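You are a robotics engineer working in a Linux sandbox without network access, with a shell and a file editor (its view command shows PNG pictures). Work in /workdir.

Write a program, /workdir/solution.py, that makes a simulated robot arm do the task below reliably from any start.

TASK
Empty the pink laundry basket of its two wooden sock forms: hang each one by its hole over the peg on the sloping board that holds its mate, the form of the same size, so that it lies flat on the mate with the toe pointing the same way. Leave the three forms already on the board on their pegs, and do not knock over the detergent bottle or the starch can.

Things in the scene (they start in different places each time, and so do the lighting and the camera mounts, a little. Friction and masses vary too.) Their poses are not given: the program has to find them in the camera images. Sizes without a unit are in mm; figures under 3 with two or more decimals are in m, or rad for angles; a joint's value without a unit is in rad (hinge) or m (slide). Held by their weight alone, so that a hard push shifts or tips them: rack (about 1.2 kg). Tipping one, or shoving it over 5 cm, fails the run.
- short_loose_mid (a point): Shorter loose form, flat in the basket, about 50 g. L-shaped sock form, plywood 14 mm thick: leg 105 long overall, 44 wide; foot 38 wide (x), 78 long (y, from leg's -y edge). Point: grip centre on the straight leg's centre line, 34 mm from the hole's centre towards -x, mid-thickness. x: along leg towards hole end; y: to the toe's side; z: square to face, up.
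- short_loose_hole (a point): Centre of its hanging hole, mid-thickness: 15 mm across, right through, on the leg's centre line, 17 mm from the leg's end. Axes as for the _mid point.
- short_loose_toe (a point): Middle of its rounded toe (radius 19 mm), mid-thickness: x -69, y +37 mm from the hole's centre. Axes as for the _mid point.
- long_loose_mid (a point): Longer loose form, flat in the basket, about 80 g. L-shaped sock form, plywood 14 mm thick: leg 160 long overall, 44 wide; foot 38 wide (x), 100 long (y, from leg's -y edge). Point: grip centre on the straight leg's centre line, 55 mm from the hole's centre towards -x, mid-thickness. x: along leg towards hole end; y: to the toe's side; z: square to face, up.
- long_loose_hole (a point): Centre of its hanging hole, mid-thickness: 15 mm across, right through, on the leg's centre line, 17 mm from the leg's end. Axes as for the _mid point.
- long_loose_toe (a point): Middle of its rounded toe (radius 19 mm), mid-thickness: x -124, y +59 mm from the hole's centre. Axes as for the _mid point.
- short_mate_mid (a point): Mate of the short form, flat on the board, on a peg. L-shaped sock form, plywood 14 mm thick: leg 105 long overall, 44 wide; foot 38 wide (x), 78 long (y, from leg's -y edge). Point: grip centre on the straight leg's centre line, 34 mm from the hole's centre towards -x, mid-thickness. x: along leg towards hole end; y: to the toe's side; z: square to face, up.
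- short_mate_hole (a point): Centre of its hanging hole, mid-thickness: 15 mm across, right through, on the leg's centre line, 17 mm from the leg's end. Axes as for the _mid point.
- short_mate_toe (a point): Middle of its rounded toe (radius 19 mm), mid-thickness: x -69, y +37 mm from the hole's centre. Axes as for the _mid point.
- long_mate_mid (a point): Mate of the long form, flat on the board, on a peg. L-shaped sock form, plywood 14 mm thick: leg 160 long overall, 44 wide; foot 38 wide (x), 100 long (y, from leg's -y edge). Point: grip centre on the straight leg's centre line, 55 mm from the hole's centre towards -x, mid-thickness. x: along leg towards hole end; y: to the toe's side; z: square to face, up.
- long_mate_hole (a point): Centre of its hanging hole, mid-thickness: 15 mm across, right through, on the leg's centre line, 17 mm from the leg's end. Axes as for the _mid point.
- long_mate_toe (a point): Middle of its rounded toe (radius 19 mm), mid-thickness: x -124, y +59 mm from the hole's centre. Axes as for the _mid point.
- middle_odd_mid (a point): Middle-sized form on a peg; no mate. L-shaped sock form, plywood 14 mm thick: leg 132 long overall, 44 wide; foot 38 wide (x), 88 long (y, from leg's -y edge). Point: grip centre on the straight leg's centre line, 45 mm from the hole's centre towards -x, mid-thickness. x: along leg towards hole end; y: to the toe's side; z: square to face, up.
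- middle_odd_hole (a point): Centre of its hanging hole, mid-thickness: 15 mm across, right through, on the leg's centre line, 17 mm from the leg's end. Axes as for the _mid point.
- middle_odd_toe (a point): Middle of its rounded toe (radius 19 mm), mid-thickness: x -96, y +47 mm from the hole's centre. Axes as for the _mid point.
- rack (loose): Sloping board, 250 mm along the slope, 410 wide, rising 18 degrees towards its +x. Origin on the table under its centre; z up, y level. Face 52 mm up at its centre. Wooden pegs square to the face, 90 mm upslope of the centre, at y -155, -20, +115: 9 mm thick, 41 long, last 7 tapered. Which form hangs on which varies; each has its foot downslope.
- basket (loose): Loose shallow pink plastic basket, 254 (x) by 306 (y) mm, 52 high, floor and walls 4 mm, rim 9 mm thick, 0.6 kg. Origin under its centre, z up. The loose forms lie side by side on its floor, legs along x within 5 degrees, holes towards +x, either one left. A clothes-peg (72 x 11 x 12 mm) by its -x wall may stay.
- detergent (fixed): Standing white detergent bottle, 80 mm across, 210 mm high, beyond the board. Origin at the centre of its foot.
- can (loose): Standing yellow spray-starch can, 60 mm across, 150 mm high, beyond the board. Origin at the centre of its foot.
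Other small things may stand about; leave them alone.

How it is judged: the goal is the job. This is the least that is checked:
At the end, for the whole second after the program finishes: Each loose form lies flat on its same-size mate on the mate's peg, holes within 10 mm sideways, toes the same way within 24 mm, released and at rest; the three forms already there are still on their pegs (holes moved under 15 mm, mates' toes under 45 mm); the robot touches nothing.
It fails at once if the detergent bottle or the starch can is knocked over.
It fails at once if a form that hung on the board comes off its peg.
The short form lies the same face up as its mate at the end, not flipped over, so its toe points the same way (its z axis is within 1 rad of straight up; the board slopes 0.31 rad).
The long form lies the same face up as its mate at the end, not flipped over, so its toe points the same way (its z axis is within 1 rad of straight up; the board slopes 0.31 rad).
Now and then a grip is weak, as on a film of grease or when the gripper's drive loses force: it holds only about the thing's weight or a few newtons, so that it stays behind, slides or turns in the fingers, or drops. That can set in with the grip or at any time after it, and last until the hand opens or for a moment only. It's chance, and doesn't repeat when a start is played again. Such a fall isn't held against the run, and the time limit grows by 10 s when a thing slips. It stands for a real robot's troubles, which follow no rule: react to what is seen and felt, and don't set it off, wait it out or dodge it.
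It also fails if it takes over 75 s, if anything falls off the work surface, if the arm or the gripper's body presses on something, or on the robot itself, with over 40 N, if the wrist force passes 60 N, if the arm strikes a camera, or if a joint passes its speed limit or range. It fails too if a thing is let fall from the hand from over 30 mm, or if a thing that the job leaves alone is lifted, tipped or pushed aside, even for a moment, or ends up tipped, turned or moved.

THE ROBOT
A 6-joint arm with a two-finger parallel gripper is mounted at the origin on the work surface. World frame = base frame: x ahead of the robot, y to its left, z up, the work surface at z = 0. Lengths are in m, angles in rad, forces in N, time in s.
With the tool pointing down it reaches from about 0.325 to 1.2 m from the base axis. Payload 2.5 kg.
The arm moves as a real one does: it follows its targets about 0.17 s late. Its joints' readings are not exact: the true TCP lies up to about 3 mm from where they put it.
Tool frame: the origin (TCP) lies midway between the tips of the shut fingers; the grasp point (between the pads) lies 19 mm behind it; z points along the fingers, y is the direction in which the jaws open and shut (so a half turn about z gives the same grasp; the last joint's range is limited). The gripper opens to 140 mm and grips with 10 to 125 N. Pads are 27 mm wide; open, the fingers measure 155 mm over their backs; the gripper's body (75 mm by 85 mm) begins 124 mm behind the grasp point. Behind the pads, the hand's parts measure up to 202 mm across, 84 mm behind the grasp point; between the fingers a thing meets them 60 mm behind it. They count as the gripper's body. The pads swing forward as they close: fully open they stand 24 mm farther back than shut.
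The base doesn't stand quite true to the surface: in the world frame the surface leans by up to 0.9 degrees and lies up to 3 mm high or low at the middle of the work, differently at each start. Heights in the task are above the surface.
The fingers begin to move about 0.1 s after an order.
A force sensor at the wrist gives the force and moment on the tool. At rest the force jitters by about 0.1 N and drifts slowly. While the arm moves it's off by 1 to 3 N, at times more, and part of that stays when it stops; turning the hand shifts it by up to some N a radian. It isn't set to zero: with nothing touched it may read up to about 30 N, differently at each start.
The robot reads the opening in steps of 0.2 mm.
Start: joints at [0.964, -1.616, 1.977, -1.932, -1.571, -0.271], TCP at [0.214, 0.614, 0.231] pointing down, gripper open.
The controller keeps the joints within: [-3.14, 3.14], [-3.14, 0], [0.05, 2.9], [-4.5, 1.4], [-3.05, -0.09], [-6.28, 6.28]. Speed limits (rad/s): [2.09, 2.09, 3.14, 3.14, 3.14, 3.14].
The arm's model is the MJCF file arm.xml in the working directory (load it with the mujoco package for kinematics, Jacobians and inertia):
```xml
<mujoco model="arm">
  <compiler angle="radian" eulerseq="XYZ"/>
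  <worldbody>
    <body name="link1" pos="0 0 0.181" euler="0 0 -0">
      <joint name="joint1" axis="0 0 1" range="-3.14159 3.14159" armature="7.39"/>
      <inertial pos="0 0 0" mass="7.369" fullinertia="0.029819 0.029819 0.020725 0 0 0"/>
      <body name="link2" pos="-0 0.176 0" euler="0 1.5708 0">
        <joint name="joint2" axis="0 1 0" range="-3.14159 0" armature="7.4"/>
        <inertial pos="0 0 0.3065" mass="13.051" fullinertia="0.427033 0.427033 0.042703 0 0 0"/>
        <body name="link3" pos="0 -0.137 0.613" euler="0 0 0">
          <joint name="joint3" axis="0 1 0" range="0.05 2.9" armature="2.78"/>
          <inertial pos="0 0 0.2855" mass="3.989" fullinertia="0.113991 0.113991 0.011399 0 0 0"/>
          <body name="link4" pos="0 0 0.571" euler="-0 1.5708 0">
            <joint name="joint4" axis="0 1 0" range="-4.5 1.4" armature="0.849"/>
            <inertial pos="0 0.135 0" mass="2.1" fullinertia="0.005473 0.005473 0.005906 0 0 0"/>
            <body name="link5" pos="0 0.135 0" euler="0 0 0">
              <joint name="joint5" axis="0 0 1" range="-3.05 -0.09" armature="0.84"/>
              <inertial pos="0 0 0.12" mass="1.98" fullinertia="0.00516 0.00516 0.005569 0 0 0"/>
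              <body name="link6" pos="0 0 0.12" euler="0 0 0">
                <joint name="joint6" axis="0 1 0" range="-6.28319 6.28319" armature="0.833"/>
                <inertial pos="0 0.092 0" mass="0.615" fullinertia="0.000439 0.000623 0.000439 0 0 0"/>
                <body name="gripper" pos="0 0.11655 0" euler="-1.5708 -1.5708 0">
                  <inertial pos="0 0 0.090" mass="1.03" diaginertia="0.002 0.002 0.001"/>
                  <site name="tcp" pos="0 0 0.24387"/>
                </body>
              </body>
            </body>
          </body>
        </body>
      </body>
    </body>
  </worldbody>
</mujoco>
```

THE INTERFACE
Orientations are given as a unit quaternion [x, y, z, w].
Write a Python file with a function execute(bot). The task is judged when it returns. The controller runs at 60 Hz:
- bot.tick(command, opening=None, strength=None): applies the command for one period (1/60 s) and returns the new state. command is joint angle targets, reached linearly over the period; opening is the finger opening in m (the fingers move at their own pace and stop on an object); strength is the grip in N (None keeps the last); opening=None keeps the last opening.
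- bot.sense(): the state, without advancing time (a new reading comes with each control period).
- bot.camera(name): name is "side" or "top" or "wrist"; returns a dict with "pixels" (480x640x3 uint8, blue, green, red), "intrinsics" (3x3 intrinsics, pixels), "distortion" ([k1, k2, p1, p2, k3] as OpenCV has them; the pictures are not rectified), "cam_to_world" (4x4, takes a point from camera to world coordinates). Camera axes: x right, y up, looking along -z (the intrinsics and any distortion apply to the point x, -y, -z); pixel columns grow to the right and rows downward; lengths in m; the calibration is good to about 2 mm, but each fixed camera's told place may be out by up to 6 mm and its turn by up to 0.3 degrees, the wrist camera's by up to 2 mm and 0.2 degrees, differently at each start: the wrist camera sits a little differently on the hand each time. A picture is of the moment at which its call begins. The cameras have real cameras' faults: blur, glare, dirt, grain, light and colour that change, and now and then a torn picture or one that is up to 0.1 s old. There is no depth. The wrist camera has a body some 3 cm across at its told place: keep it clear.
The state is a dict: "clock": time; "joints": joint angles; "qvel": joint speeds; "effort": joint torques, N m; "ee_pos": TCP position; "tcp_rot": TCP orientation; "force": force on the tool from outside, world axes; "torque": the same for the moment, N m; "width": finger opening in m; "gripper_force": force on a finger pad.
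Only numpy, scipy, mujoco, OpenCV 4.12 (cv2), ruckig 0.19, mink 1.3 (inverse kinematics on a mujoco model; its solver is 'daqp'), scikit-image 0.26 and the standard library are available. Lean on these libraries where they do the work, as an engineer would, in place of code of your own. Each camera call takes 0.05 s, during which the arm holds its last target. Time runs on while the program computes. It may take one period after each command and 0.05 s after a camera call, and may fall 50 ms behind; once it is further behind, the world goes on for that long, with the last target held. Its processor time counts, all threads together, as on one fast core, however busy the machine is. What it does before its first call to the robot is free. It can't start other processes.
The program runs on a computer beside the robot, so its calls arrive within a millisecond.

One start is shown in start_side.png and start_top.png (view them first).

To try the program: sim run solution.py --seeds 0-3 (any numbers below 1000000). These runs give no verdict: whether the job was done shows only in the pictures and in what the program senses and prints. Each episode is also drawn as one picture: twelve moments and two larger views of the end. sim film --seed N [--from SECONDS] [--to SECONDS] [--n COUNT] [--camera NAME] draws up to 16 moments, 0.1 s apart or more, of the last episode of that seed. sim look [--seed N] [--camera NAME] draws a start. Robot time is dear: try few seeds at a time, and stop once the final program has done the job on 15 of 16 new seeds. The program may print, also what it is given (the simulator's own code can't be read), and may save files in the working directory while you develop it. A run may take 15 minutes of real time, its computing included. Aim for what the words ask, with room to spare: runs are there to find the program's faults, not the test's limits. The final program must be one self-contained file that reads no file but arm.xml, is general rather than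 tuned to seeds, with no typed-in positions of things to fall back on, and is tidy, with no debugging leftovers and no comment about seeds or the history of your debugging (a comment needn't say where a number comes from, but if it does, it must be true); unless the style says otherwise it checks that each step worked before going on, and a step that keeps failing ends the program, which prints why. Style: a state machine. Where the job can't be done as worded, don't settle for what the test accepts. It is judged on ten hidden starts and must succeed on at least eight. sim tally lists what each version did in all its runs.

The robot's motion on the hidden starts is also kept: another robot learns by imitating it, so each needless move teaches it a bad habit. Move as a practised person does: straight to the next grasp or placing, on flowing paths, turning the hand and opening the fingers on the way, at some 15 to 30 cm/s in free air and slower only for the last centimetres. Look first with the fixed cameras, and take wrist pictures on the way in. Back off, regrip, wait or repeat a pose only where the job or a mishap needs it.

View /workdir/start_side.png

View /workdir/start_top.png

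```bash
cd /workdir; ls -la; sim --help; sim run --help; sim look --help; sim film --help; nproc; python -V
```

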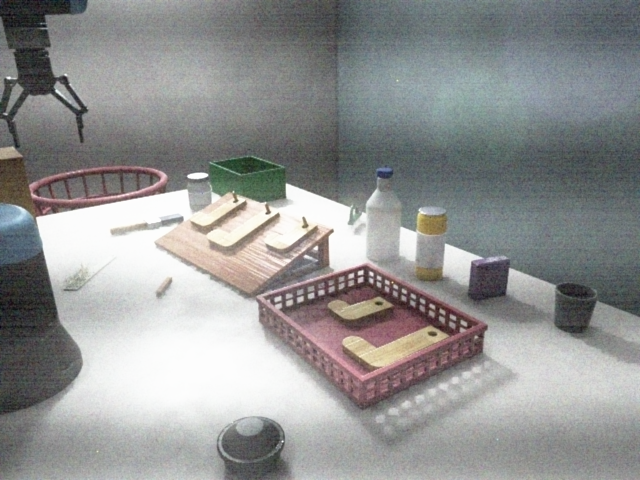

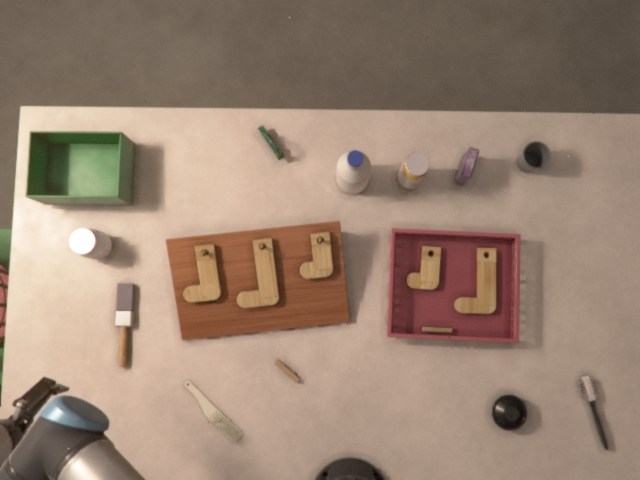

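```text
total 840
drwxr-xr-x  3 agent agent   4096 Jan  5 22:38 .
drwxr-xr-x 23 root  root    4096 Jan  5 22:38 ..
-rw-r--r--  1 agent agent   1916 Jan  1  1970 arm.xml
drwxr-xr-x  2 agent agent   4096 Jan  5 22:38 pics
-rw-r--r--  1 agent agent 498739 Jan  1  1970 start_side.png
-rw-r--r--  1 agent agent 340171 Jan  1  1970 start_top.png
usage: sim [-h] {run,look,film,tally} ...

positional arguments:
  {run,look,film,tally}

options:
  -h, --help            show this help message and exit
usage: sim run [-h] [--seeds SEEDS] [--film] program

positional arguments:
  program

options:
  -h, --help     show this help message and exit
  --seeds SEEDS
  --film
usage: sim look [-h] [--seed SEED] [--camera CAMERA]

options:
  -h, --help       show this help message and exit
  --seed SEED
  --camera CAMERA
usage: sim film [-h] [--seed SEED] [--from START] [--to STOP] [--n N]
                [--camera CAMERA]

options:
  -h, --help       show this help message and exit
  --seed SEED
  --from START
  --to STOP
  --n N
  --camera CAMERA
4
Python 3.13.15
```

```bash
cd /workdir; mkdir -p d; cat > probe0.py <<'E'
import numpy as np, pickle, time, os
def execute(bot):
    s=bot.sense()
    out={'s':s}
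    for n in ['top','side','wrist']:
        out[n]=[bot.camera(n) for i in range(3)]
    k=len([f for f in os.listdir('d') if f.startswith('p0')])
    name='d/p0_%d.pkl'%(time.time_ns()//1000%10**10)
    pickle.dump(out,open(name,'wb'))
    np.set_printoptions(precision=4,suppress=True)
    print(name,s)
    for n in ['top','side','wrist']:
        c=out[n][0]; print(n,{k:v for k,v in c.items() if k!='pixels'})
E
time sim run probe0.py --seeds 0-5; ls d pics
```

```text
seed 0: ran (1.75 s)
  peaks (forces smoothed over 0.04 s; joint_speed as a share of its limit): {'wrist_N': 0.03, 'joint_speed': 0.0}
  printed:
    d/p0_8770821181.pkl {'clock': 0.0, 'joints': array([ 0.964 , -1.6163,  1.9774, -1.9319, -1.5708, -0.271 ]), 'qvel': array([ 0.0009, -0.0003, -0.0018, -0.0007, -0.0011, -0.    ]), 'effort': array([  0.0393, -40.6229, -44.5152,  -4.2902,  -0.0233,   0.0156]), 'ee_pos': array([0.2142, 0.6137, 0.2312]), 'tcp_rot': array([ 0.8153,  0.579 , -0.    ,  0.    ]), 'force': array([ 2.5833,  4.9841, -8.3495]), 'torque': array([ 0.1238, -0.1543, -0.0531]), 'gripper_force': 0.0, 'width': 0.139956}
    top {'intrinsics': array([[608.8,   0. , 334.7],
           [  0. , 608.8, 249.9],
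           [  0. ,   0. ,   1. ]]), 'distortion': array([-0.0148,  0.    ,  0.    ,  0.    ,  0.    ]), 'cam_to_world': array([[-0.0073,  0.9917, -0.1282,  0.4312],
           [-0.9999, -0.0082, -0.0061,  0.0071],
           [-0.0071,  0.1282,  0.9917,  1.4761],
           [ 0.    ,  0.    ,  0.    ,  1.    ]])}
    side {'intrinsics': array([[536.05,   0.  , 319.5 ],
           [  0.  , 536.05, 239.5 ],
           [  0.  ,   0.  ,   1.  ]]), 'distortion': array([0., 0., 0., 0., 0.]), 'cam_to_world': array([[ 0.8136,  0.1955, -0.5476, -0.0165],
           [-0.5814,  0.2793, -0.7642, -0.8654],
           [ 0.0036,  0.9401,  0.3409,  0.4724],
           [ 0.    ,  0.    ,  0.    ,  1.    ]])}
    wrist {'intrinsics': array([[432.8533,   0.    , 319.5   ],
           [  0.    , 434.    , 239.5   ],
           [  0.    ,   0.    ,   1.    ]]), 'distortion': array([-0.0665,  0.06  ,  0.    ,  0.    ,  0.    ]), 'cam_to_world': array([[ 0.9442,  0.3192,  0.0819,  0.2566],
           [-0.3295,  0.9143,  0.2354,  0.6869],
           [ 0.0003, -0.2492,  0.9684,  0.4548],
           [ 0.    ,  0.    ,  0.    ,  1.    ]])}
seed 1: ran (1.75 s)
  peaks (forces smoothed over 0.04 s; joint_speed as a share of its limit): {'wrist_N': 0.03, 'joint_speed': 0.0}
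  printed:
    d/p0_8770757683.pkl {'clock': 0.0, 'joints': array([ 0.964 , -1.6163,  1.9774, -1.9319, -1.5708, -0.271 ]), 'qvel': array([-0.0005,  0.0005, -0.0022,  0.0009,  0.0014,  0.0009]), 'effort': array([ -0.628 , -39.5116, -44.7524,  -4.3181,   0.0088,   0.0363]), 'ee_pos': array([0.2142, 0.6137, 0.2312]), 'tcp_rot': array([ 0.8153,  0.579 ,  0.    , -0.    ]), 'force': array([ 0.7474, -4.7379, -2.1527]), 'torque': array([-0.047 ,  0.0214, -0.0538]), 'gripper_force': 0.0, 'width': 0.139956}
    top {'intrinsics': array([[608.8,   0. , 334.7],
           [  0. , 608.8, 249.9],
           [  0. ,   0. ,   1. ]]), 'distortion': array([-0.0148,  0.    ,  0.    ,  0.    ,  0.    ]), 'cam_to_world': array([[-0.0201,  0.9922, -0.1233,  0.4319],
           [-0.9998, -0.0203, -0.0007,  0.0312],
           [-0.0032,  0.1233,  0.9924,  1.4967],
           [ 0.    ,  0.    ,  0.    ,  1.    ]])}
    side {'intrinsics': array([[536.05,   0.  , 319.5 ],
           [  0.  , 536.05, 239.5 ],
           [  0.  ,   0.  ,   1.  ]]), 'distortion': array([0., 0., 0., 0., 0.]), 'cam_to_world': array([[ 0.806 ,  0.2435, -0.5395, -0.0109],
           [-0.5909,  0.2774, -0.7575, -0.8467],
           [-0.0348,  0.9294,  0.3675,  0.4997],
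           [ 0.    ,  0.    ,  0.    ,  1.    ]])}
    wrist {'intrinsics': array([[432.8533,   0.    , 319.5   ],
           [  0.    , 434.    , 239.5   ],
           [  0.    ,   0.    ,   1.    ]]), 'distortion': array([-0.0665,  0.06  ,  0.    ,  0.    ,  0.    ]), 'cam_to_world': array([[ 0.9442,  0.3192,  0.0819,  0.2566],
           [-0.3295,  0.9143,  0.2354,  0.6869],
           [ 0.0003, -0.2492,  0.9684,  0.4548],
           [ 0.    ,  0.    ,  0.    ,  1.    ]])}
seed 2: ran (1.75 s)
  peaks (forces smoothed over 0.04 s; joint_speed as a share of its limit): {'wrist_N': 0.02, 'joint_speed': 0.0}
  printed:
    d/p0_8770352933.pkl {'clock': 0.0, 'joints': array([ 0.964 , -1.6163,  1.9774, -1.9319, -1.5708, -0.271 ]), 'qvel': array([-0.0004, -0.0007,  0.0008,  0.0007,  0.0008, -0.001 ]), 'effort': array([  0.2035, -40.9742, -44.4562,  -4.2832,  -0.0167,  -0.0281]), 'ee_pos': array([0.2142, 0.6137, 0.2312]), 'tcp_rot': array([ 0.8153,  0.579 , -0.    ,  0.    ]), 'force': array([-0.193 , -1.8166, -7.1617]), 'torque': array([ 0.0604,  0.099 , -0.0258]), 'gripper_force': 0.0, 'width': 0.139956}
    top {'intrinsics': array([[608.8,   0. , 334.7],
           [  0. , 608.8, 249.9],
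           [  0. ,   0. ,   1. ]]), 'distortion': array([-0.0148,  0.    ,  0.    ,  0.    ,  0.    ]), 'cam_to_world': array([[ 0.0145,  0.9907, -0.1354,  0.4208],
           [-0.9998,  0.0159,  0.0097,  0.0313],
           [ 0.0117,  0.1353,  0.9907,  1.4989],
           [ 0.    ,  0.    ,  0.    ,  1.    ]])}
    side {'intrinsics': array([[536.05,   0.  , 319.5 ],
           [  0.  , 536.05, 239.5 ],
           [  0.  ,   0.  ,   1.  ]]), 'distortion': array([0., 0., 0., 0., 0.]), 'cam_to_world': array([[ 0.8021,  0.213 , -0.5579, -0.0221],
           [-0.5971,  0.2969, -0.7452, -0.8485],
           [ 0.0069,  0.9309,  0.3653,  0.5018],
           [ 0.    ,  0.    ,  0.    ,  1.    ]])}
    wrist {'intrinsics': array([[432.8533,   0.    , 319.5   ],
           [  0.    , 434.    , 239.5   ],
           [  0.    ,   0.    ,   1.    ]]), 'distortion': array([-0.0665,  0.06  ,  0.    ,  0.    ,  0.    ]), 'cam_to_world': array([[ 0.9442,  0.3192,  0.0819,  0.2566],
           [-0.3295,  0.9143,  0.2354,  0.6869],
           [ 0.0003, -0.2492,  0.9684,  0.4548],
           [ 0.    ,  0.    ,  0.    ,  1.    ]])}
seed 3: ran (1.75 s)
  peaks (forces smoothed over 0.04 s; joint_speed as a share of its limit): {'wrist_N': 0.03, 'joint_speed': 0.0}
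  printed:
    d/p0_8770485476.pkl {'clock': 0.0, 'joints': array([ 0.964 , -1.6163,  1.9774, -1.9319, -1.5708, -0.271 ]), 'qvel': array([-0.0006,  0.0007,  0.0003,  0.001 , -0.0001, -0.0009]), 'effort': array([  0.7835, -41.191 , -44.4264,  -4.2344,   0.0336,  -0.0056]), 'ee_pos': array([0.2142, 0.6137, 0.2312]), 'tcp_rot': array([ 0.8153,  0.579 , -0.    , -0.    ]), 'force': array([ 2.3484, -0.0137,  0.211 ]), 'torque': array([-0.0037, -0.0301, -0.0129]), 'gripper_force': 0.0, 'width': 0.139956}
    top {'intrinsics': array([[608.8,   0. , 334.7],
           [  0. , 608.8, 249.9],
           [  0. ,   0. ,   1. ]]), 'distortion': array([-0.0148,  0.    ,  0.    ,  0.    ,  0.    ]), 'cam_to_world': array([[ 0.0234,  0.9922, -0.1224,  0.4154],
           [-0.9997,  0.0221, -0.0119,  0.0237],
           [-0.0091,  0.1226,  0.9924,  1.4957],
           [ 0.    ,  0.    ,  0.    ,  1.    ]])}
    side {'intrinsics': array([[536.05,   0.  , 319.5 ],
           [  0.  , 536.05, 239.5 ],
           [  0.  ,   0.  ,   1.  ]]), 'distortion': array([0., 0., 0., 0., 0.]), 'cam_to_world': array([[ 0.8032,  0.1812, -0.5675, -0.0441],
           [-0.5953,  0.2792, -0.7534, -0.8396],
           [ 0.0219,  0.943 ,  0.3322,  0.462 ],
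           [ 0.    ,  0.    ,  0.    ,  1.    ]])}
    wrist {'intrinsics': array([[432.8533,   0.    , 319.5   ],
           [  0.    , 434.    , 239.5   ],
           [  0.    ,   0.    ,   1.    ]]), 'distortion': array([-0.0665,  0.06  ,  0.    ,  0.    ,  0.    ]), 'cam_to_world': array([[ 0.9442,  0.3192,  0.0819,  0.2566],
           [-0.3295,  0.9143,  0.2354,  0.6869],
           [ 0.0003, -0.2492,  0.9684,  0.4548],
           [ 0.    ,  0.    ,  0.    ,  1.    ]])}
seed 4: ran (1.75 s)
  peaks (forces smoothed over 0.04 s; joint_speed as a share of its limit): {'wrist_N': 0.03, 'joint_speed': 0.0}
  printed:
    d/p0_8785802272.pkl {'clock': 0.0, 'joints': array([ 0.964 , -1.6163,  1.9774, -1.9319, -1.5708, -0.271 ]), 'qvel': array([-0.0002,  0.0004, -0.0005, -0.0011, -0.0013,  0.0004]), 'effort': array([ -0.4647, -39.6274, -44.7719,  -4.3083,  -0.0561,  -0.0213]), 'ee_pos': array([0.2142, 0.6137, 0.2312]), 'tcp_rot': array([ 0.8153,  0.579 , -0.    ,  0.    ]), 'force': array([-5.8398, -0.4845, -1.7687]), 'torque': array([ 0.0057,  0.182 , -0.0583]), 'gripper_force': 0.0, 'width': 0.139956}
    top {'intrinsics': array([[608.8,   0. , 334.7],
           [  0. , 608.8, 249.9],
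           [  0. ,   0. ,   1. ]]), 'distortion': array([-0.0148,  0.    ,  0.    ,  0.    ,  0.    ]), 'cam_to_world': array([[ 0.0119,  0.9916, -0.1288,  0.4276],
           [-0.9999,  0.0107, -0.01  ,  0.0208],
           [-0.0086,  0.1289,  0.9916,  1.5025],
           [ 0.    ,  0.    ,  0.    ,  1.    ]])}
    side {'intrinsics': array([[536.05,   0.  , 319.5 ],
           [  0.  , 536.05, 239.5 ],
           [  0.  ,   0.  ,   1.  ]]), 'distortion': array([0., 0., 0., 0., 0.]), 'cam_to_world': array([[ 0.8332,  0.2105, -0.5114,  0.0031],
           [-0.553 ,  0.3076, -0.7744, -0.8729],
           [-0.0057,  0.928 ,  0.3727,  0.5166],
           [ 0.    ,  0.    ,  0.    ,  1.    ]])}
    wrist {'intrinsics': array([[432.8533,   0.    , 319.5   ],
           [  0.    , 434.    , 239.5   ],
           [  0.    ,   0.    ,   1.    ]]), 'distortion': array([-0.0665,  0.06  ,  0.    ,  0.    ,  0.    ]), 'cam_to_world': array([[ 0.9442,  0.3192,  0.0819,  0.2566],
           [-0.3295,  0.9143,  0.2354,  0.6869],
           [ 0.0003, -0.2492,  0.9684,  0.4548],
           [ 0.    ,  0.    ,  0.    ,  1.    ]])}
seed 5: ran (1.75 s)
  peaks (forces smoothed over 0.04 s; joint_speed as a share of its limit): {'wrist_N': 0.07, 'joint_speed': 0.0}
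  printed:
    d/p0_8786718529.pkl {'clock': 0.0, 'joints': array([ 0.964 , -1.6163,  1.9774, -1.9319, -1.5708, -0.271 ]), 'qvel': array([ 0.0005,  0.0016, -0.0001, -0.0014,  0.0017, -0.0001]), 'effort': array([  0.059 , -41.1037, -44.4967,  -4.2489,  -0.0711,   0.0181]), 'ee_pos': array([0.2142, 0.6137, 0.2312]), 'tcp_rot': array([ 0.8153,  0.579 ,  0.    , -0.    ]), 'force': array([ 1.1484, -5.8651, -1.144 ]), 'torque': array([-0.3553, -0.1178,  0.2407]), 'gripper_force': 0.0, 'width': 0.139956}
    top {'intrinsics': array([[608.8,   0. , 334.7],
           [  0. , 608.8, 249.9],
           [  0. ,   0. ,   1. ]]), 'distortion': array([-0.0148,  0.    ,  0.    ,  0.    ,  0.    ]), 'cam_to_world': array([[-0.0161,  0.9921, -0.1246,  0.4237],
           [-0.9999, -0.0159,  0.0026,  0.0227],
           [ 0.0006,  0.1246,  0.9922,  1.4848],
           [ 0.    ,  0.    ,  0.    ,  1.    ]])}
    side {'intrinsics': array([[536.05,   0.  , 319.5 ],
           [  0.  , 536.05, 239.5 ],
           [  0.  ,   0.  ,   1.  ]]), 'distortion': array([0., 0., 0., 0., 0.]), 'cam_to_world': array([[ 0.8024,  0.223 , -0.5535, -0.0339],
           [-0.5959,  0.2475, -0.764 , -0.8567],
           [-0.0334,  0.9429,  0.3315,  0.4848],
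           [ 0.    ,  0.    ,  0.    ,  1.    ]])}
    wrist {'intrinsics': array([[432.8533,   0.    , 319.5   ],
           [  0.    , 434.    , 239.5   ],
           [  0.    ,   0.    ,   1.    ]]), 'distortion': array([-0.0665,  0.06  ,  0.    ,  0.    ,  0.    ]), 'cam_to_world': array([[ 0.9442,  0.3192,  0.0819,  0.2566],
           [-0.3295,  0.9143,  0.2354,  0.6869],
           [ 0.0003, -0.2492,  0.9684,  0.4548],
           [ 0.    ,  0.    ,  0.    ,  1.    ]])}
6 run
d:
p0_8770352933.pkl
p0_8770485476.pkl
p0_8770757683.pkl
p0_8770821181.pkl
p0_8785802272.pkl
p0_8786718529.pkl

pics:

real	0m34.477s
user	0m0.039s
sys	0m0.009s
```

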